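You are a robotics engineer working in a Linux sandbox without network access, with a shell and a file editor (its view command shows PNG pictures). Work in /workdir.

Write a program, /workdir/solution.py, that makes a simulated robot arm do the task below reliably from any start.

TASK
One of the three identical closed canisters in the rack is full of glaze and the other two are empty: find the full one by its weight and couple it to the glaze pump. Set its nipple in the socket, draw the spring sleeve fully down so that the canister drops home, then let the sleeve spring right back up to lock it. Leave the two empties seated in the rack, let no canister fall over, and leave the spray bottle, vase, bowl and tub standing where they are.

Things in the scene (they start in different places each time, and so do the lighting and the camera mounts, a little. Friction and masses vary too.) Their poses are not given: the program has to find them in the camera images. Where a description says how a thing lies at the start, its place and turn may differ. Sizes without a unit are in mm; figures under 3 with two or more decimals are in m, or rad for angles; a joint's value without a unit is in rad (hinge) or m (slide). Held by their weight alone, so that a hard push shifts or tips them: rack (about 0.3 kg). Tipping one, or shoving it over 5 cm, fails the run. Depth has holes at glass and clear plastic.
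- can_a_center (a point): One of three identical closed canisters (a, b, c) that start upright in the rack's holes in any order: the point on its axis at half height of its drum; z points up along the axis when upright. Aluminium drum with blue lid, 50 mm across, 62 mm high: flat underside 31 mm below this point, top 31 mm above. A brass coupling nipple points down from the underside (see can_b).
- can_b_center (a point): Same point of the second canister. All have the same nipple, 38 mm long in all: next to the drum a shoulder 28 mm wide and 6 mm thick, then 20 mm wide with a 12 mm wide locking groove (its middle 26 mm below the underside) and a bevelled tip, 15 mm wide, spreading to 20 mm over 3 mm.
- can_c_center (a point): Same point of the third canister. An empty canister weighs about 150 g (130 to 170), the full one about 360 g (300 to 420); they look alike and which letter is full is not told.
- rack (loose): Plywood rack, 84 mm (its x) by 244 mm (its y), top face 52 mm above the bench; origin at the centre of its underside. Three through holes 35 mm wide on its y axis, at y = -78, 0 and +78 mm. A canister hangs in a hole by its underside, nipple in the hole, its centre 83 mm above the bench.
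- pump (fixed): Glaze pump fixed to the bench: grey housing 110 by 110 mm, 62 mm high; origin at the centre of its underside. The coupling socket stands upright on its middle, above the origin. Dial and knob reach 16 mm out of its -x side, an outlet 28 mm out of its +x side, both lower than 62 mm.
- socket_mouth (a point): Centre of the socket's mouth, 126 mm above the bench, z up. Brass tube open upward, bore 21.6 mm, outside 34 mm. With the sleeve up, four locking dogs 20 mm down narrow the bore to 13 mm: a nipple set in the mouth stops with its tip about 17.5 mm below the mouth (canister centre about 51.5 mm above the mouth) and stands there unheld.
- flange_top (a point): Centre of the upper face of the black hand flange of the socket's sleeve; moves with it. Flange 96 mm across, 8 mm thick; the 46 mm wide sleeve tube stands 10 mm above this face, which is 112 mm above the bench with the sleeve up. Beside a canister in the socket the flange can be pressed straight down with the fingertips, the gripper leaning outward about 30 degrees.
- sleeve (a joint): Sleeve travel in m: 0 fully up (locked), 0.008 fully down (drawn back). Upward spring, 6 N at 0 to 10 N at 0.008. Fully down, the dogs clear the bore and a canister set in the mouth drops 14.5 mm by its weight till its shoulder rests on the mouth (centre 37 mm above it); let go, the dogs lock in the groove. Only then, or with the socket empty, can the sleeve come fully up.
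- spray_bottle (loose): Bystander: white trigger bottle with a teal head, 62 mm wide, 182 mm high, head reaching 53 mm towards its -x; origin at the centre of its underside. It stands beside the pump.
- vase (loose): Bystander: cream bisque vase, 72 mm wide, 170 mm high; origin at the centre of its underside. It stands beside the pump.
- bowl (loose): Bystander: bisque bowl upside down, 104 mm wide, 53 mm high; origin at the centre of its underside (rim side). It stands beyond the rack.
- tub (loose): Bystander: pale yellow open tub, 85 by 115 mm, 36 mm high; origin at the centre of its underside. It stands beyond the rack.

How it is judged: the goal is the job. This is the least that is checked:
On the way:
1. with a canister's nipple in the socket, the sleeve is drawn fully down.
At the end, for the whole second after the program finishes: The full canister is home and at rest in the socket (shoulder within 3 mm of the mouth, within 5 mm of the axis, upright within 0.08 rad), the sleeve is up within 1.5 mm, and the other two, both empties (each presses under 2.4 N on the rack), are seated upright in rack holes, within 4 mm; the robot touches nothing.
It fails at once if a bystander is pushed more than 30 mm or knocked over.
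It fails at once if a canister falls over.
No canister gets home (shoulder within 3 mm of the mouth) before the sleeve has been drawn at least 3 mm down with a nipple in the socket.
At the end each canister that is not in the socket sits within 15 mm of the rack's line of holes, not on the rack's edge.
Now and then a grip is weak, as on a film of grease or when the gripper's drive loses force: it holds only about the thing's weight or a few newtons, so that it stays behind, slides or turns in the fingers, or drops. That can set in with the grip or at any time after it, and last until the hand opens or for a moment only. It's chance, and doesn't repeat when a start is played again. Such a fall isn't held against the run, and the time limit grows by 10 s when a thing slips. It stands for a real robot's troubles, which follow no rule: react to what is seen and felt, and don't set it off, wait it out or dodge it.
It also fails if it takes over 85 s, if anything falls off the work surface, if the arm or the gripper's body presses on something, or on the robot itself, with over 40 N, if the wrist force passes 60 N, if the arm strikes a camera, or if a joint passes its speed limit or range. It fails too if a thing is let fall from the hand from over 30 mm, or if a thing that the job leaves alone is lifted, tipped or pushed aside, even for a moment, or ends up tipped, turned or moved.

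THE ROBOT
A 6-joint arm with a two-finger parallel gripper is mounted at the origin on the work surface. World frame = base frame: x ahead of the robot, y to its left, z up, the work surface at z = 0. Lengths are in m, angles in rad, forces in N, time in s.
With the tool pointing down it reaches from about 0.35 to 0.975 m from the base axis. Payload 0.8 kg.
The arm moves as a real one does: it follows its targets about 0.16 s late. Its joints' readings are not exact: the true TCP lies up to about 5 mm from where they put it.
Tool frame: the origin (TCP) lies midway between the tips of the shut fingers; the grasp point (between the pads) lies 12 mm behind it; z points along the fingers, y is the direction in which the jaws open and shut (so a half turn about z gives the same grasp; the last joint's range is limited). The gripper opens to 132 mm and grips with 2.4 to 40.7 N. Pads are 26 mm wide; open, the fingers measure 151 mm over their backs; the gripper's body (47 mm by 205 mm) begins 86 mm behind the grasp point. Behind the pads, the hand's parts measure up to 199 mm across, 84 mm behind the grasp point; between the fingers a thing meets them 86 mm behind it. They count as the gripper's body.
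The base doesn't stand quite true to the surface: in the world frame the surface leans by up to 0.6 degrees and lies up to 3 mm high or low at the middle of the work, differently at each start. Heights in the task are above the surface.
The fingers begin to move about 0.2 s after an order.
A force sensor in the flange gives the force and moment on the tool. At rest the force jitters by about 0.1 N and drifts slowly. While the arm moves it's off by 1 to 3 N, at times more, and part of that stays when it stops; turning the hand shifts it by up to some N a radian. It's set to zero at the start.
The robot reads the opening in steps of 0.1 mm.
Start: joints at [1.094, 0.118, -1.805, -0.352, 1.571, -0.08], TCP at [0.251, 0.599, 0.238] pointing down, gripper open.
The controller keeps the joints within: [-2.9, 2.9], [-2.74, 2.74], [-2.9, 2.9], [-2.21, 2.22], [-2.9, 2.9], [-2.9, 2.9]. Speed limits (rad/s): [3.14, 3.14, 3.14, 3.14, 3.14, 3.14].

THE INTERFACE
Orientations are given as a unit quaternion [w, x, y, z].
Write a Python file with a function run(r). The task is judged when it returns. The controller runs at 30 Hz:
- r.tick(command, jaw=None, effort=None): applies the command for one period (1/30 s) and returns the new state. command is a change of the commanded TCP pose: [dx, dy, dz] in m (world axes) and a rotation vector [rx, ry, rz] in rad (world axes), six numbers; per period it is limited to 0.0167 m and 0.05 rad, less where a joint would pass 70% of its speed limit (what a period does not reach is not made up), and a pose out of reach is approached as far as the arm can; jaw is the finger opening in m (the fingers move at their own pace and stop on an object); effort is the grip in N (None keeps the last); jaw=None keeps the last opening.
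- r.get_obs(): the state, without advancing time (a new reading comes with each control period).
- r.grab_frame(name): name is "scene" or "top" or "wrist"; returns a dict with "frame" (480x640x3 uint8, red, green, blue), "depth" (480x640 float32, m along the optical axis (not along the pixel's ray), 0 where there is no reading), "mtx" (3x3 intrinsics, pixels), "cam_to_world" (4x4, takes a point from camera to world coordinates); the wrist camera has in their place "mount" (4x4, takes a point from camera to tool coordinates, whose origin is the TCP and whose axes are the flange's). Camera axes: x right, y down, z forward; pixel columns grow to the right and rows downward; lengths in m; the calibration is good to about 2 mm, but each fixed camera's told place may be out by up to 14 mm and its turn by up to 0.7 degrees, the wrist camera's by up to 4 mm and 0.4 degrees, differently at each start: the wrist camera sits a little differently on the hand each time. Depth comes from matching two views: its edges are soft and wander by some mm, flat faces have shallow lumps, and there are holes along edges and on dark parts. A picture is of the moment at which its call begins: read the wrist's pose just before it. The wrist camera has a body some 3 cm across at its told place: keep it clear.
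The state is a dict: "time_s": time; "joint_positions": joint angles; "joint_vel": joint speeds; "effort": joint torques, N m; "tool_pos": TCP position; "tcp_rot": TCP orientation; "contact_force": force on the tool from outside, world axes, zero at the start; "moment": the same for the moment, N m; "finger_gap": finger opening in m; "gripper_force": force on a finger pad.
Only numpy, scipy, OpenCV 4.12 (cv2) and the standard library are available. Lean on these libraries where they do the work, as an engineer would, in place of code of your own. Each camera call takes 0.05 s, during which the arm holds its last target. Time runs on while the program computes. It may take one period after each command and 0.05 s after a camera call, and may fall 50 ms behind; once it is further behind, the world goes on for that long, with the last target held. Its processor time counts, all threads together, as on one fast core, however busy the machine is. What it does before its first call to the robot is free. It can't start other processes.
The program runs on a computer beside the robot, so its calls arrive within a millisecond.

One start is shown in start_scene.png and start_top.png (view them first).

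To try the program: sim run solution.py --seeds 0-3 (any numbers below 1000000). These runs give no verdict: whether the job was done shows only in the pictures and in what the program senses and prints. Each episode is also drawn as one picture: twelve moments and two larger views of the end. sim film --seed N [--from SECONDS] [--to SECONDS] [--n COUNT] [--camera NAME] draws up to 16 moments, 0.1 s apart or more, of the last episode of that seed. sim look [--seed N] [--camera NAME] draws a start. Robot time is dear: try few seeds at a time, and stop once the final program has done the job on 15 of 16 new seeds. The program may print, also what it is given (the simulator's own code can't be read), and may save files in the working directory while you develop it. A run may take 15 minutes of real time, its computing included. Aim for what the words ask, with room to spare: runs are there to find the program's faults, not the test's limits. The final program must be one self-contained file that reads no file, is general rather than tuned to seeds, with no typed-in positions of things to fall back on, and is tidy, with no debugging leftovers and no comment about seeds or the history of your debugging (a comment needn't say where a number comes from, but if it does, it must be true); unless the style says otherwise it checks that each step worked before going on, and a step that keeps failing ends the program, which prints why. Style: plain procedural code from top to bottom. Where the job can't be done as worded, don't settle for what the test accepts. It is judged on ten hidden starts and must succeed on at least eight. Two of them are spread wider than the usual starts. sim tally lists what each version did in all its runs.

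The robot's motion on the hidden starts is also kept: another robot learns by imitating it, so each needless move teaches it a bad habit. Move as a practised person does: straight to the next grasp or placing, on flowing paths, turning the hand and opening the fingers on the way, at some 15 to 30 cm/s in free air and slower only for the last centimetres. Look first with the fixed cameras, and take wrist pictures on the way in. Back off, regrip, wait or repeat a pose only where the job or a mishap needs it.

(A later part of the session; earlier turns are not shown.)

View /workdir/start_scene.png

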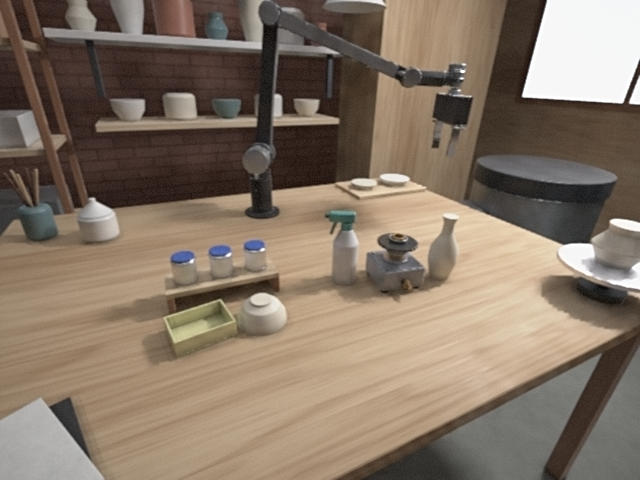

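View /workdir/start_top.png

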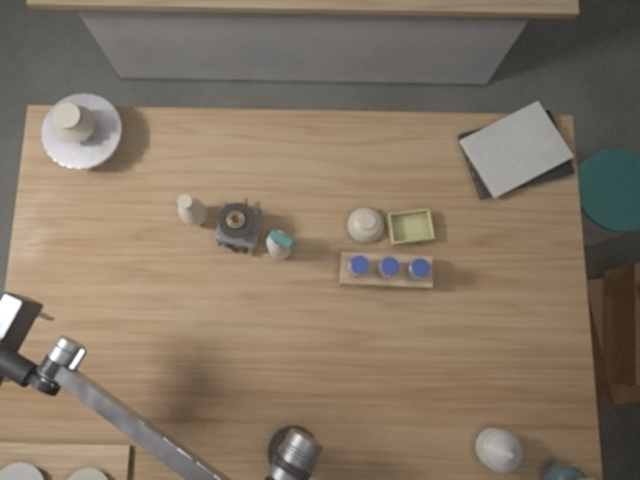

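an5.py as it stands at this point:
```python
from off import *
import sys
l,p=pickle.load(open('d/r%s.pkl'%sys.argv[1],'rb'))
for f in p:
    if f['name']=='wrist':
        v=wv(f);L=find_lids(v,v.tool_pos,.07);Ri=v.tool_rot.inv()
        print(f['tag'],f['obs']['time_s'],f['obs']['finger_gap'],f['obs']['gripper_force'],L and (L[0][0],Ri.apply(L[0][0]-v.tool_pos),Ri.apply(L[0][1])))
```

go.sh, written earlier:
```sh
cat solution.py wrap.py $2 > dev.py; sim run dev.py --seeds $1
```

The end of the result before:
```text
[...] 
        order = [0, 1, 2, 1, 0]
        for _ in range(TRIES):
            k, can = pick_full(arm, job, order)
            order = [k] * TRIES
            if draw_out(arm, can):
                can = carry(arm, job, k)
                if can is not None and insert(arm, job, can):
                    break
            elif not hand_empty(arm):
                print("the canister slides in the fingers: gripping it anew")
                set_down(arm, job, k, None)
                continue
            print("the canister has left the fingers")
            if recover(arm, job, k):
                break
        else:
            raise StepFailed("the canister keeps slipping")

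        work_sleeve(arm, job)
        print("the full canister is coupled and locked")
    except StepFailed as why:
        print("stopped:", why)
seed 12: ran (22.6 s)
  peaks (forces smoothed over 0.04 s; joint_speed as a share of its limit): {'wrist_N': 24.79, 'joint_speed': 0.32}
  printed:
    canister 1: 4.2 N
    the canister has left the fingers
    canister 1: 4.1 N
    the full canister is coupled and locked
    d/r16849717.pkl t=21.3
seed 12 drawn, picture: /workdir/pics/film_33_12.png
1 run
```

```bash
cd /workdir; python3 pl.py d/r16362053.pkl 1.5 7; python3 an5.py 16362053 | head -6
```

View /workdir/a.png

```text
refine_row 1.7667 0.07993700000000001 0.0 []
refine_row 2.05 0.07993700000000001 0.0 []
heft 3.5 0.050193 30.000953681374085 (array([0.5369, 0.3456, 0.1218]), array([-0.0019,  0.0019, -0.0435]), array([-0.0089, -0.0044, -1.    ]))
heft 5.0167 0.050193 29.9999963438313 (array([0.5337, 0.3486, 0.1248]), array([-0.0019,  0.0019, -0.0434]), array([-0.0086, -0.0048, -1.    ]))
draw_out 5.4667 0.050193 29.999767717381474 (array([0.5338, 0.3498, 0.1431]), array([-0.0019,  0.0019, -0.0434]), array([-0.0081, -0.0058, -1.    ]))
carry 7.75 0.050193 29.998877243415336 (array([ 0.403 , -0.0837,  0.3252]), array([-0.0017,  0.002 , -0.0436]), array([-0.0071, -0.0036, -1.    ]))
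```

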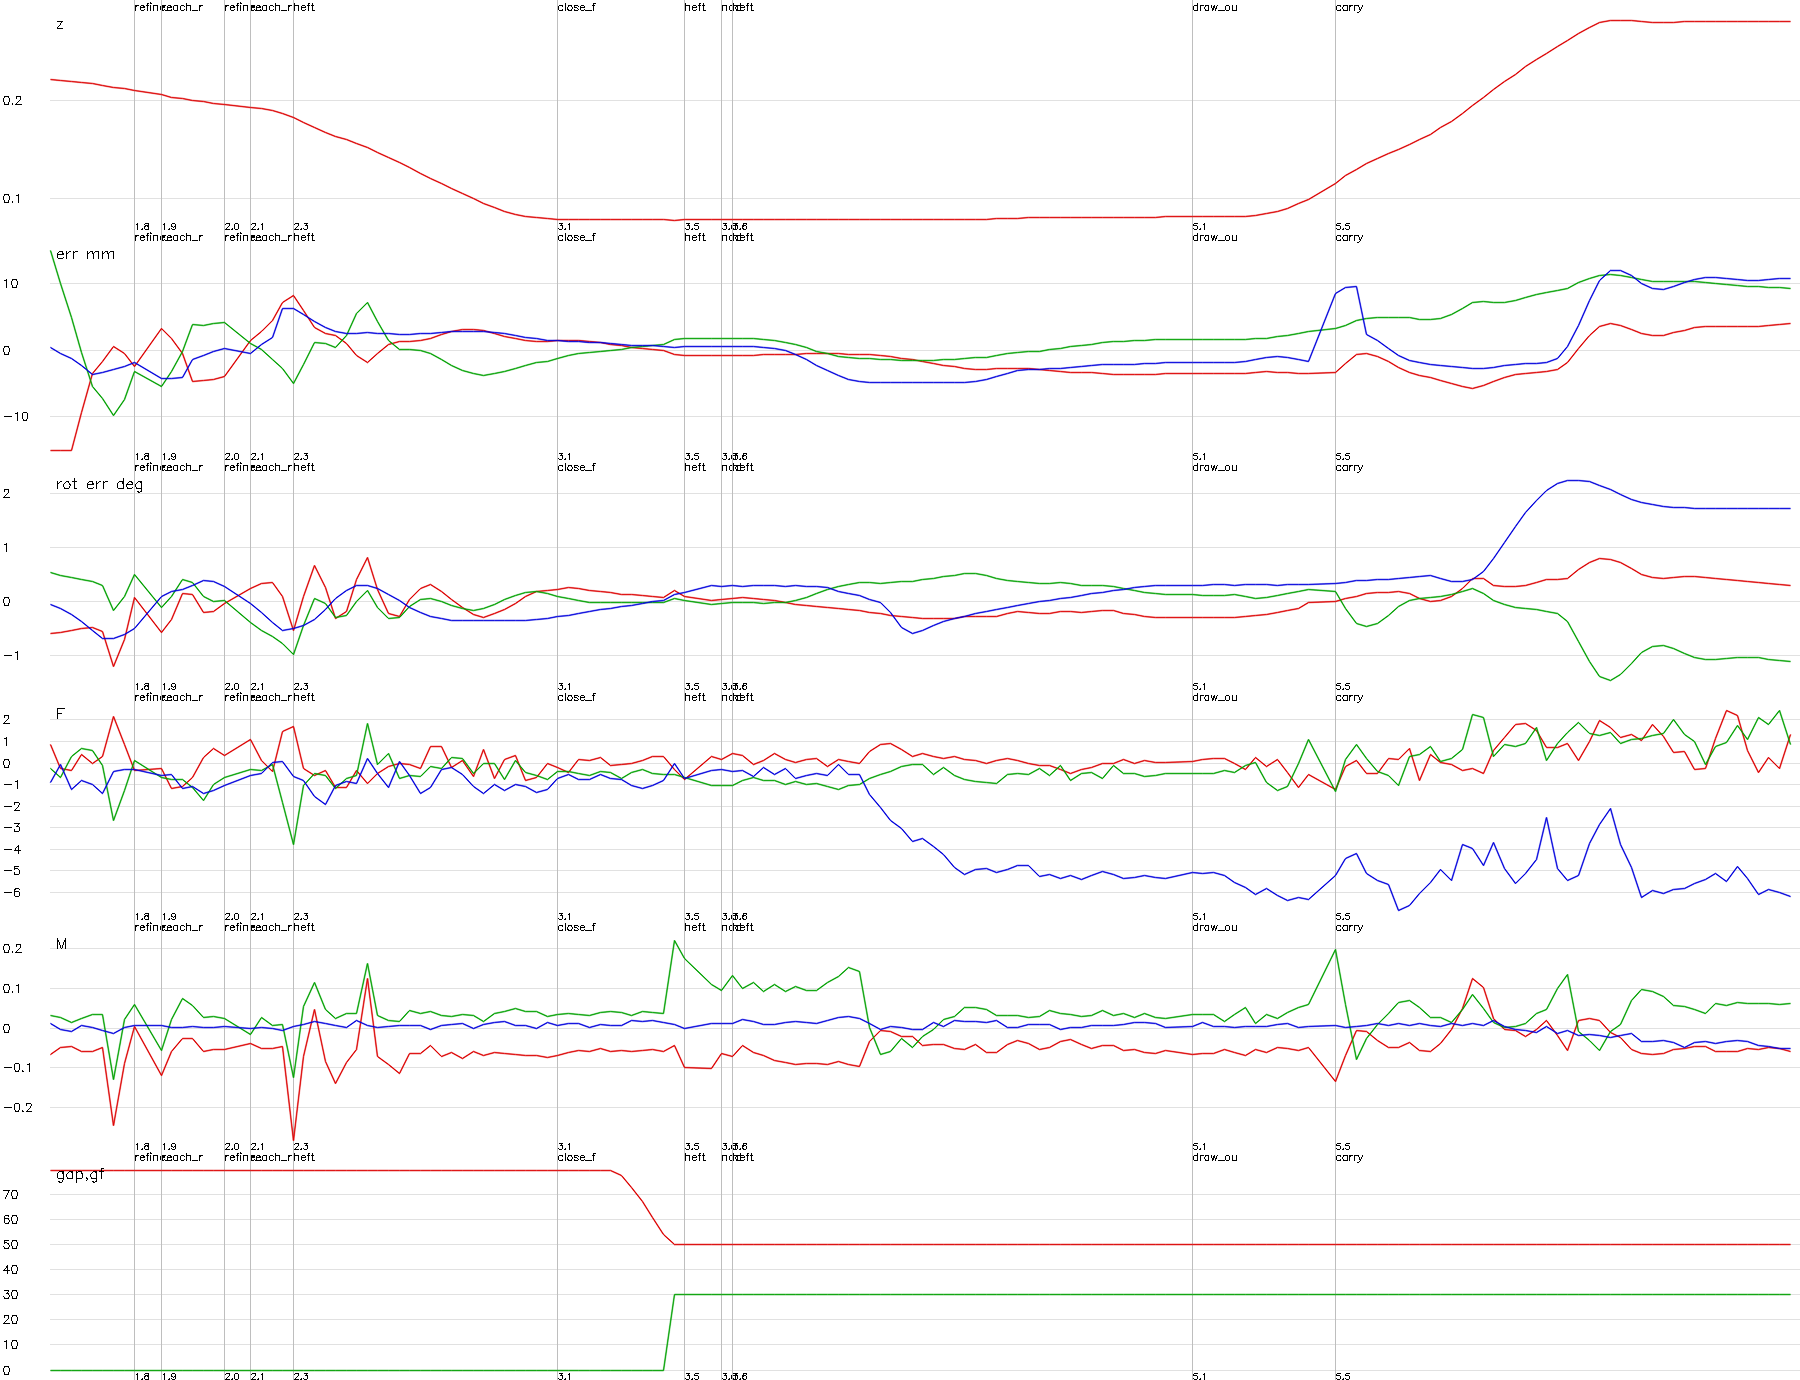

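```bash
cd /workdir; sim run solution.py --seeds 100-107 | tee f1.txt; sim run solution.py --seeds 108-115 | tee f2.txt; python3 - <<'E'
import re,cv2,numpy as np
for n in '12':
    fs=re.findall(r'/workdir/pics/\S+png',open('f%s.txt'%n).read());g=[cv2.resize(cv2.imread(f)[675:],(960,363)) for f in fs]
    cv2.imwrite('e%s.png'%n,np.vstack([np.hstack(g[i:i+2]) for i in range(0,8,2)]))
E
```

View /workdir/e1.png

View /workdir/e2.png

```text
seed 100: ran (20.2 s)
  peaks (forces smoothed over 0.04 s; joint_speed as a share of its limit): {'wrist_N': 28.8, 'joint_speed': 0.34}
  printed:
    canister 1: 1.8 N
    canister 2: 4.0 N
    the full canister is coupled and locked
seed 101: ran (18.55 s)
  peaks (forces smoothed over 0.04 s; joint_speed as a share of its limit): {'wrist_N': 25.4, 'joint_speed': 0.23}
  printed:
    canister 1: 1.8 N
    canister 2: 3.6 N
    the full canister is coupled and locked
seed 102: ran (19.48 s)
  peaks (forces smoothed over 0.04 s; joint_speed as a share of its limit): {'wrist_N': 23.46, 'joint_speed': 0.27}
  printed:
    canister 1: 1.5 N
    canister 2: 2.9 N
    the full canister is coupled and locked
seed 103: ran (15.97 s)
  peaks (forces smoothed over 0.04 s; joint_speed as a share of its limit): {'wrist_N': 29.03, 'joint_speed': 0.37}
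  printed:
    canister 1: 3.3 N
    the full canister is coupled and locked
seed 104: ran (16.63 s)
  peaks (forces smoothed over 0.04 s; joint_speed as a share of its limit): {'wrist_N': 24.59, 'joint_speed': 0.24}
  printed:
    canister 1: 3.4 N
    the full canister is coupled and locked
seed 105: ran (16.77 s)
  peaks (forces smoothed over 0.04 s; joint_speed as a share of its limit): {'wrist_N': 19.97, 'joint_speed': 0.29}
  printed:
    canister 1: 4.0 N
    the full canister is coupled and locked
seed 106: ran (18.72 s)
  peaks (forces smoothed over 0.04 s; joint_speed as a share of its limit): {'wrist_N': 24.75, 'joint_speed': 0.24}
  printed:
    canister 1: 1.8 N
    canister 2: 3.4 N
    the full canister is coupled and locked
seed 107: ran (21.6 s)
  peaks (forces smoothed over 0.04 s; joint_speed as a share of its limit): {'wrist_N': 19.49, 'joint_speed': 0.3}
  printed:
    canister 1: slipped
    canister 1: slipped
    canister 1: 3.8 N
    the full canister is coupled and locked
seed 100 drawn, picture: /workdir/pics/film_41_100.png
seed 101 drawn, picture: /workdir/pics/film_41_101.png
seed 102 drawn, picture: /workdir/pics/film_41_102.png
seed 103 drawn, picture: /workdir/pics/film_41_103.png
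seed 104 drawn, picture: /workdir/pics/film_41_104.png
seed 105 drawn, picture: /workdir/pics/film_41_105.png
seed 106 drawn, picture: /workdir/pics/film_41_106.png
seed 107 drawn, picture: /workdir/pics/film_41_107.png
8 run
seed 108: ran (17.9 s)
  peaks (forces smoothed over 0.04 s; joint_speed as a share of its limit): {'wrist_N': 27.42, 'joint_speed': 0.25}
  printed:
    canister 1: 3.8 N
    the full canister is coupled and locked
seed 109: ran (16.27 s)
  peaks (forces smoothed over 0.04 s; joint_speed as a share of its limit): {'wrist_N': 22.85, 'joint_speed': 0.31}
  printed:
    canister 1: 4.2 N
    the full canister is coupled and locked
seed 110: ran (18.65 s)
  peaks (forces smoothed over 0.04 s; joint_speed as a share of its limit): {'wrist_N': 21.53, 'joint_speed': 0.4}
  printed:
    canister 1: 1.8 N
    canister 2: 3.9 N
    the full canister is coupled and locked
seed 111: ran (19.52 s)
  peaks (forces smoothed over 0.04 s; joint_speed as a share of its limit): {'wrist_N': 20.8, 'joint_speed': 0.28}
  printed:
    canister 1: 1.7 N
    canister 2: 3.7 N
    the full canister is coupled and locked
seed 112: ran (24.03 s)
  peaks (forces smoothed over 0.04 s; joint_speed as a share of its limit): {'wrist_N': 32.09, 'joint_speed': 0.29}
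  printed:
    canister 1: 1.6 N
    canister 2: 1.7 N
    canister 3: 3.7 N
    the full canister is coupled and locked
seed 113: ran (24.78 s)
  peaks (forces smoothed over 0.04 s; joint_speed as a share of its limit): {'wrist_N': 25.31, 'joint_speed': 0.29}
  printed:
    canister 1: 1.7 N
    canister 2: 1.3 N
    canister 3: slipped
    canister 3: 2.7 N
    the full canister is coupled and locked
seed 114: ran (21.0 s)
  peaks (forces smoothed over 0.04 s; joint_speed as a share of its limit): {'wrist_N': 24.9, 'joint_speed': 0.3}
  printed:
    canister 1: 1.7 N
    canister 2: slipped
    canister 2: 3.9 N
    the full canister is coupled and locked
seed 115: ran (15.77 s)
  peaks (forces smoothed over 0.04 s; joint_speed as a share of its limit): {'wrist_N': 22.71, 'joint_speed': 0.39}
  printed:
    canister 1: 4.1 N
    the full canister is coupled and locked
seed 108 drawn, picture: /workdir/pics/film_49_108.png
seed 109 drawn, picture: /workdir/pics/film_49_109.png
seed 110 drawn, picture: /workdir/pics/film_49_110.png
seed 111 drawn, picture: /workdir/pics/film_49_111.png
seed 112 drawn, picture: /workdir/pics/film_49_112.png
seed 113 drawn, picture: /workdir/pics/film_49_113.png
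seed 114 drawn, picture: /workdir/pics/film_49_114.png
seed 115 drawn, picture: /workdir/pics/film_49_115.png
8 run
```

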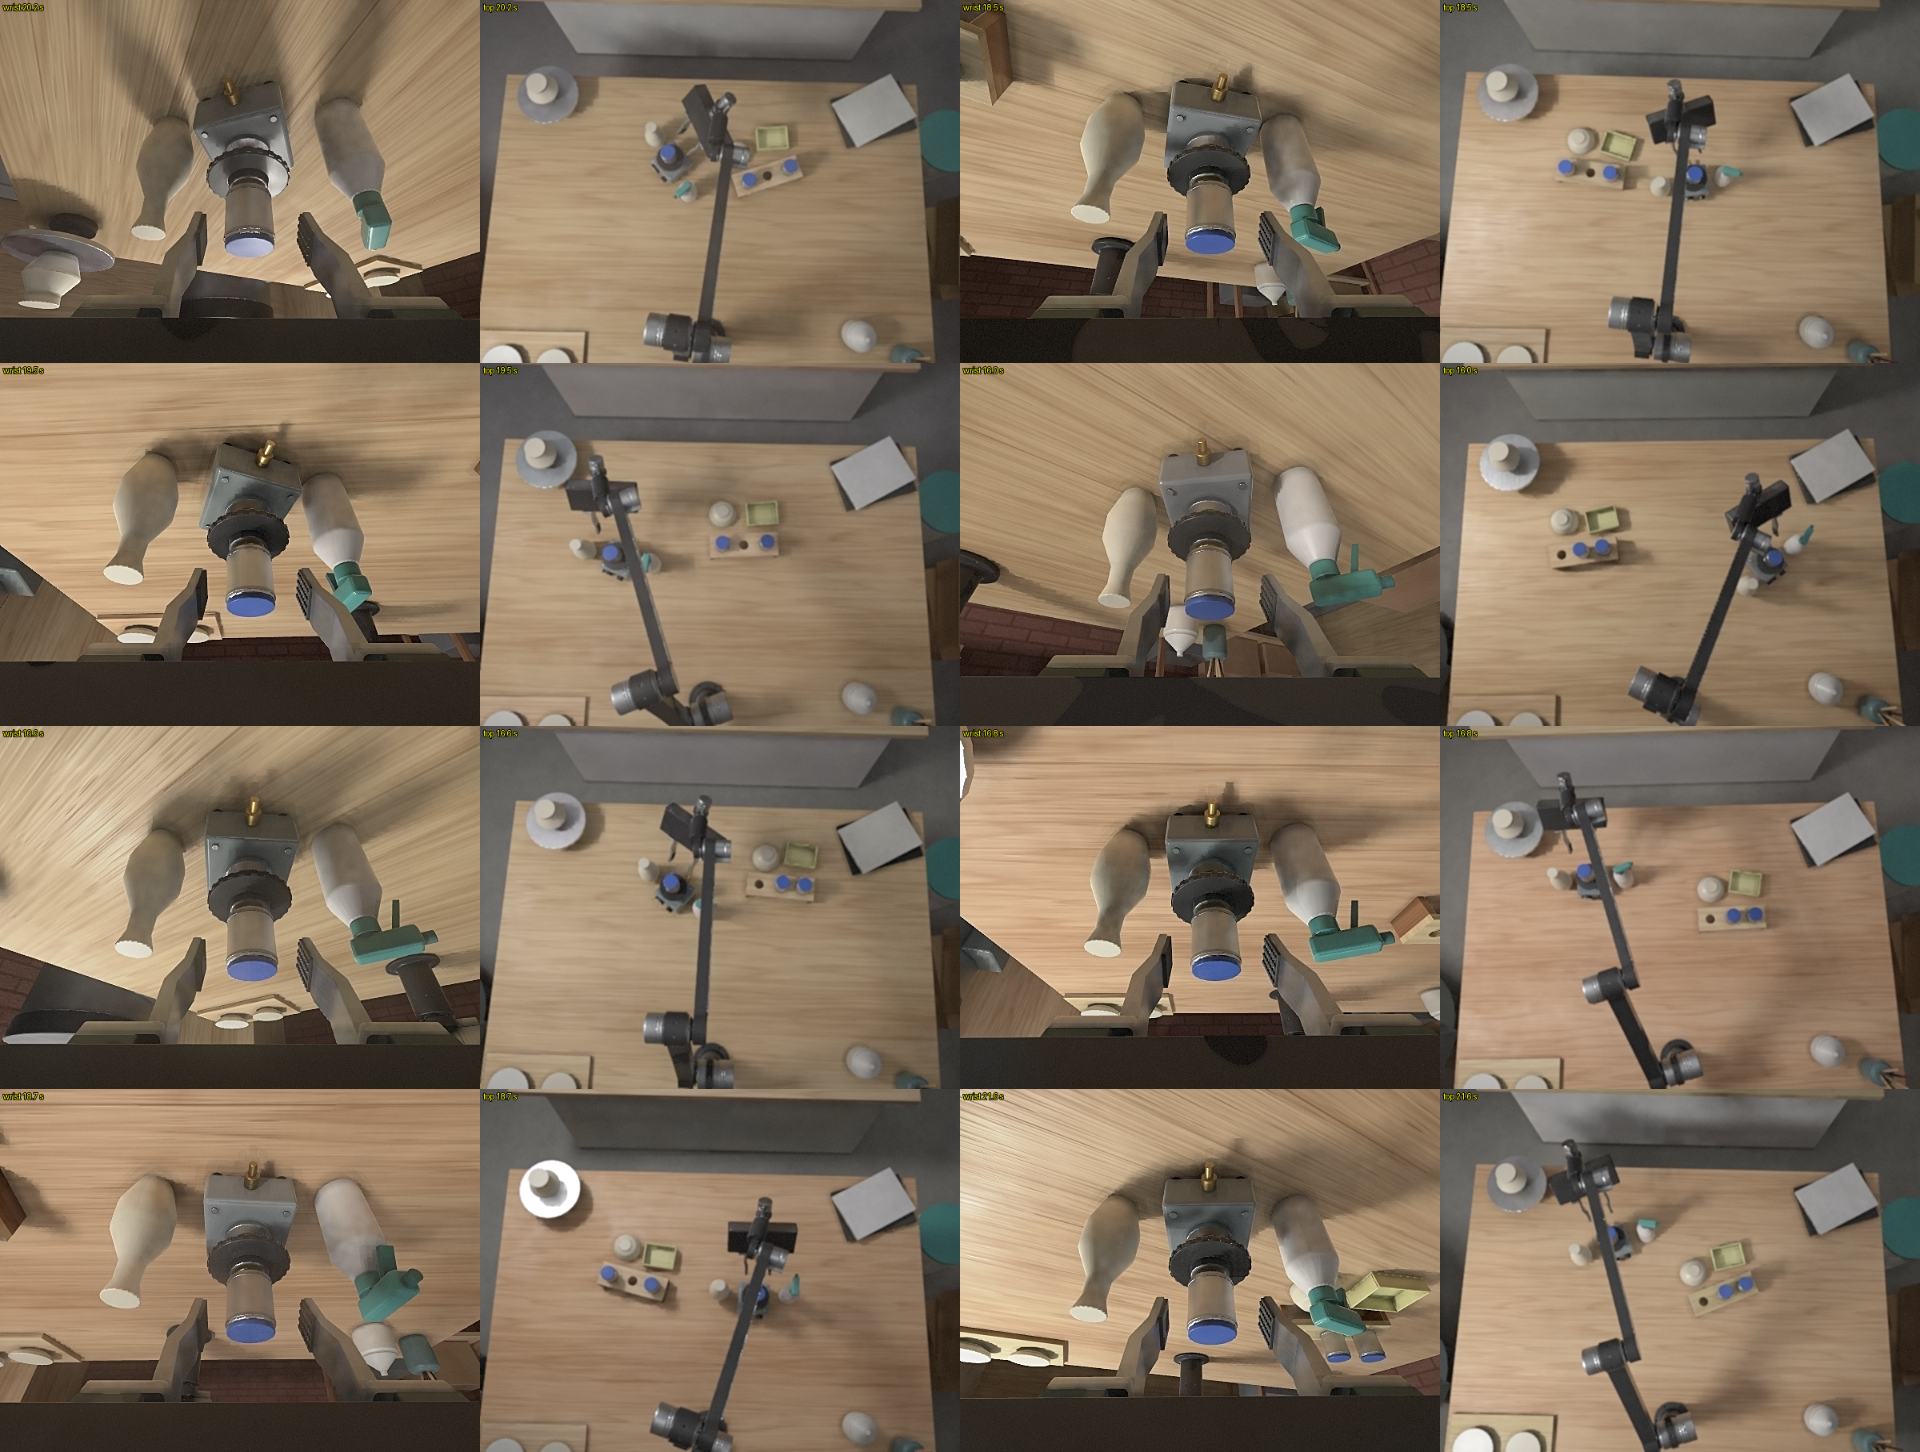

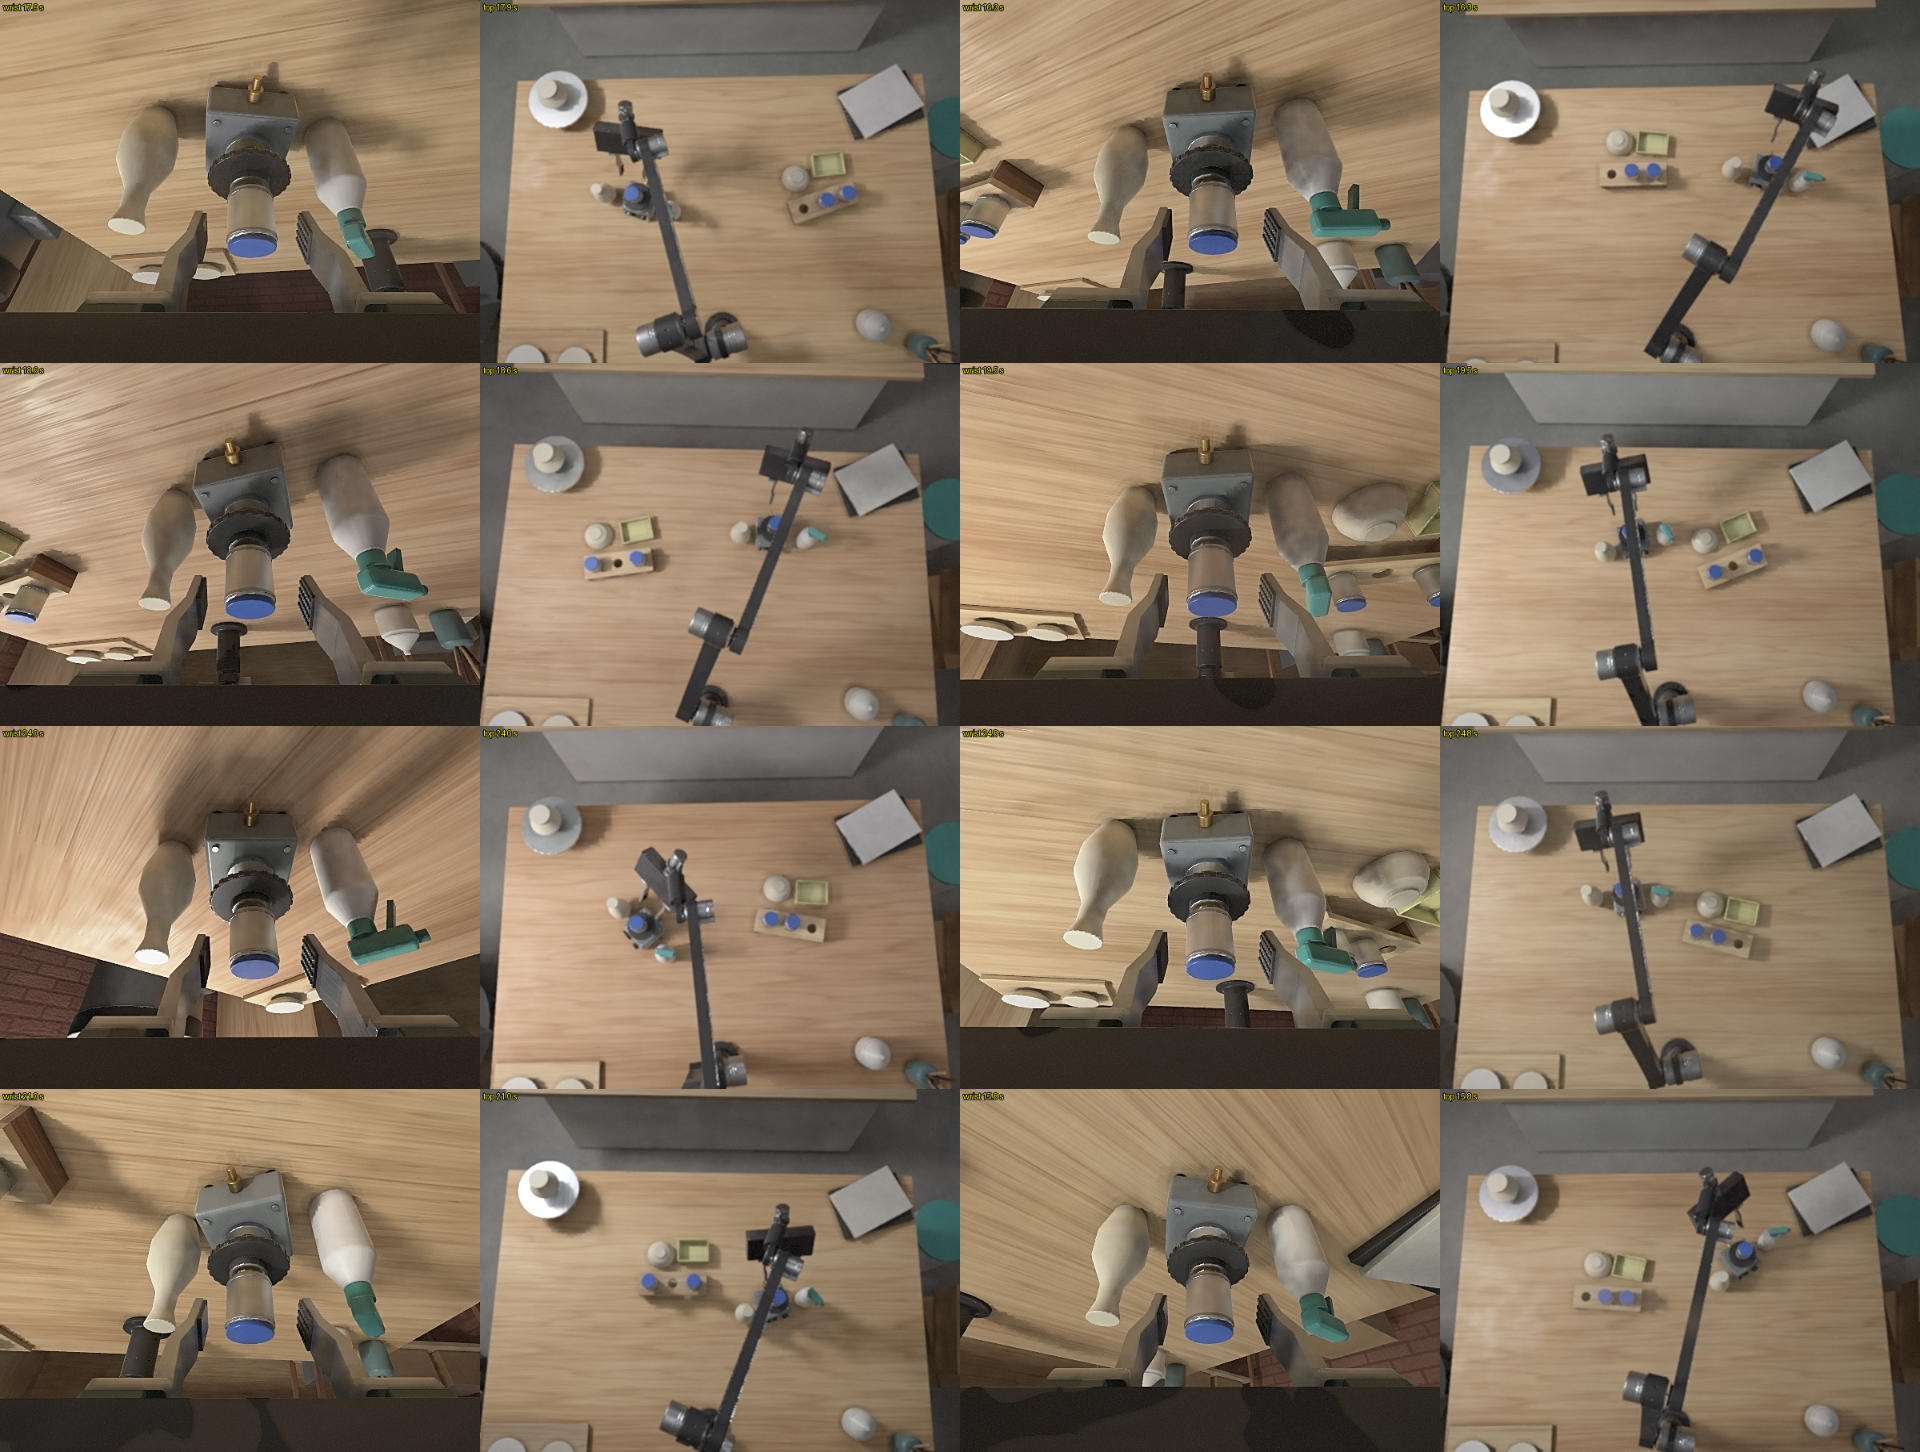

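```bash
cd /workdir; sh go.sh 107,113,114 | tee o.txt | grep -v drawn; for f in $(grep -o 'r[0-9]*.pkl' o.txt | tr -dc '0-9\n'); do echo $f; python3 an5.py $f | grep 'heft\|set_d'; done; sim tally | tail -4
```

```text
seed 107: ran (16.77 s)
  peaks (forces smoothed over 0.04 s; joint_speed as a share of its limit): {'wrist_N': 19.66, 'joint_speed': 0.3}
  printed:
    canister 1: 3.6 N
    the full canister is coupled and locked
    d/r17247037.pkl t=15.5
seed 113: ran (22.83 s)
  peaks (forces smoothed over 0.04 s; joint_speed as a share of its limit): {'wrist_N': 23.33, 'joint_speed': 0.3}
  printed:
    canister 1: 1.7 N
    canister 2: 1.3 N
    canister 3: 3.2 N
    the full canister is coupled and locked
    d/r17275192.pkl t=21.5
seed 114: ran (18.83 s, 0.05 s of it while the program computed)
  peaks (forces smoothed over 0.04 s; joint_speed as a share of its limit): {'wrist_N': 25.11, 'joint_speed': 0.26}
  printed:
    canister 1: 1.7 N
    canister 2: 3.6 N
    the full canister is coupled and locked
    d/r17257908.pkl t=17.5
3 run
17247037
heft 5.0667 0.048763 29.996523996815085 (array([ 0.4218, -0.1031,  0.116 ]), array([-0.0001,  0.0009, -0.0446]), array([-0.0033,  0.0075, -1.    ]))
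heft 6.3167 0.048763 29.99586945399642 (array([ 0.4216, -0.1029,  0.1191]), array([-0.0001,  0.001 , -0.0446]), array([-0.004 ,  0.0073, -1.    ]))
17275192
heft 4.9 0.050193 29.995793891685025 (array([ 0.4378, -0.0671,  0.1195]), array([ 0.0005,  0.0002, -0.0445]), array([ 0.0066, -0.0007, -1.    ]))
heft 5.9167 0.050193 29.99512917773245 (array([ 0.438 , -0.0674,  0.1237]), array([ 0.0005,  0.0003, -0.0444]), array([ 0.0056, -0.0004, -1.    ]))
set_down 6.4333 0.050193 29.99517889420531 (array([ 0.4374, -0.066 ,  0.1196]), array([ 0.0005,  0.0002, -0.0444]), array([ 0.0069, -0.0019, -1.    ]))
heft 8.0167 0.049335000000000004 29.996001424636063 (array([ 0.4179, -0.1431,  0.1195]), array([ 0.0023,  0.0002, -0.045 ]), array([ 0.0028,  0.0012, -1.    ]))
heft 8.9333 0.049335000000000004 29.994651481450774 (array([ 0.4176, -0.1425,  0.1236]), array([ 0.0022,  0.0002, -0.0449]), array([ 0.0021, -0.0003, -1.    ]))
set_down 9.45 0.048620000000000003 16.17284068299341 (array([ 0.4176, -0.1422,  0.1196]), array([ 0.0024,  0.    , -0.0448]), array([ 0.0062, -0.0052, -1.    ]))
heft 11.0667 0.048906000000000005 29.97723381556817 (array([ 0.3974, -0.2183,  0.1191]), array([ 0.0025,  0.0003, -0.0457]), array([ 0.0058,  0.0029, -1.    ]))
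heft 12.1167 0.048906000000000005 29.984918137720094 (array([ 0.3975, -0.2184,  0.1236]), array([ 0.0026,  0.0003, -0.0457]), array([ 0.0072,  0.0017, -1.    ]))
17257908
heft 3.8333 0.048620000000000003 29.94509233685676 (array([0.5001, 0.2137, 0.113 ]), array([-0.0008, -0.0005, -0.0434]), array([-0.001 , -0.0076, -1.    ]))
heft 5.05 0.048620000000000003 29.94173232349567 (array([0.4996, 0.2145, 0.1166]), array([-0.0008, -0.0005, -0.0434]), array([-0.0012, -0.0084, -1.    ]))
set_down 5.6333 0.048620000000000003 29.941043690778315 (array([0.5001, 0.2146, 0.1144]), array([-0.0009, -0.0005, -0.0434]), array([-0.0017, -0.008 , -1.    ]))
heft 7.25 0.049478 29.972636115853675 (array([0.5015, 0.1354, 0.1133]), array([-0.0008, -0.0005, -0.0443]), array([ 0.002 , -0.0102, -0.9999]))
heft 8.2667 0.049478 29.962991973043245 (array([0.5004, 0.1366, 0.1165]), array([-0.0007, -0.0005, -0.0442]), array([ 0.0031, -0.008 , -1.    ]))
version 11, dev.py: 1 runs, on seeds 12; peak wrist force 23 N, highest fall 6 mm, largest shift of a thing to be left alone 666 mm
version 12, dev.py: 1 runs, on seeds 12; peak wrist force 25 N, highest fall 42 mm, largest shift of a thing to be left alone 667 mm
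version 13, solution.py as it stands: 16 runs, on seeds 100-115; peak wrist force 32 N, highest fall 6 mm, largest shift of a thing to be left alone 745 mm
version 14, dev.py: 3 runs, on seeds 107,113-114; peak wrist force 25 N, highest fall 5 mm, largest shift of a thing to be left alone 445 mm
```

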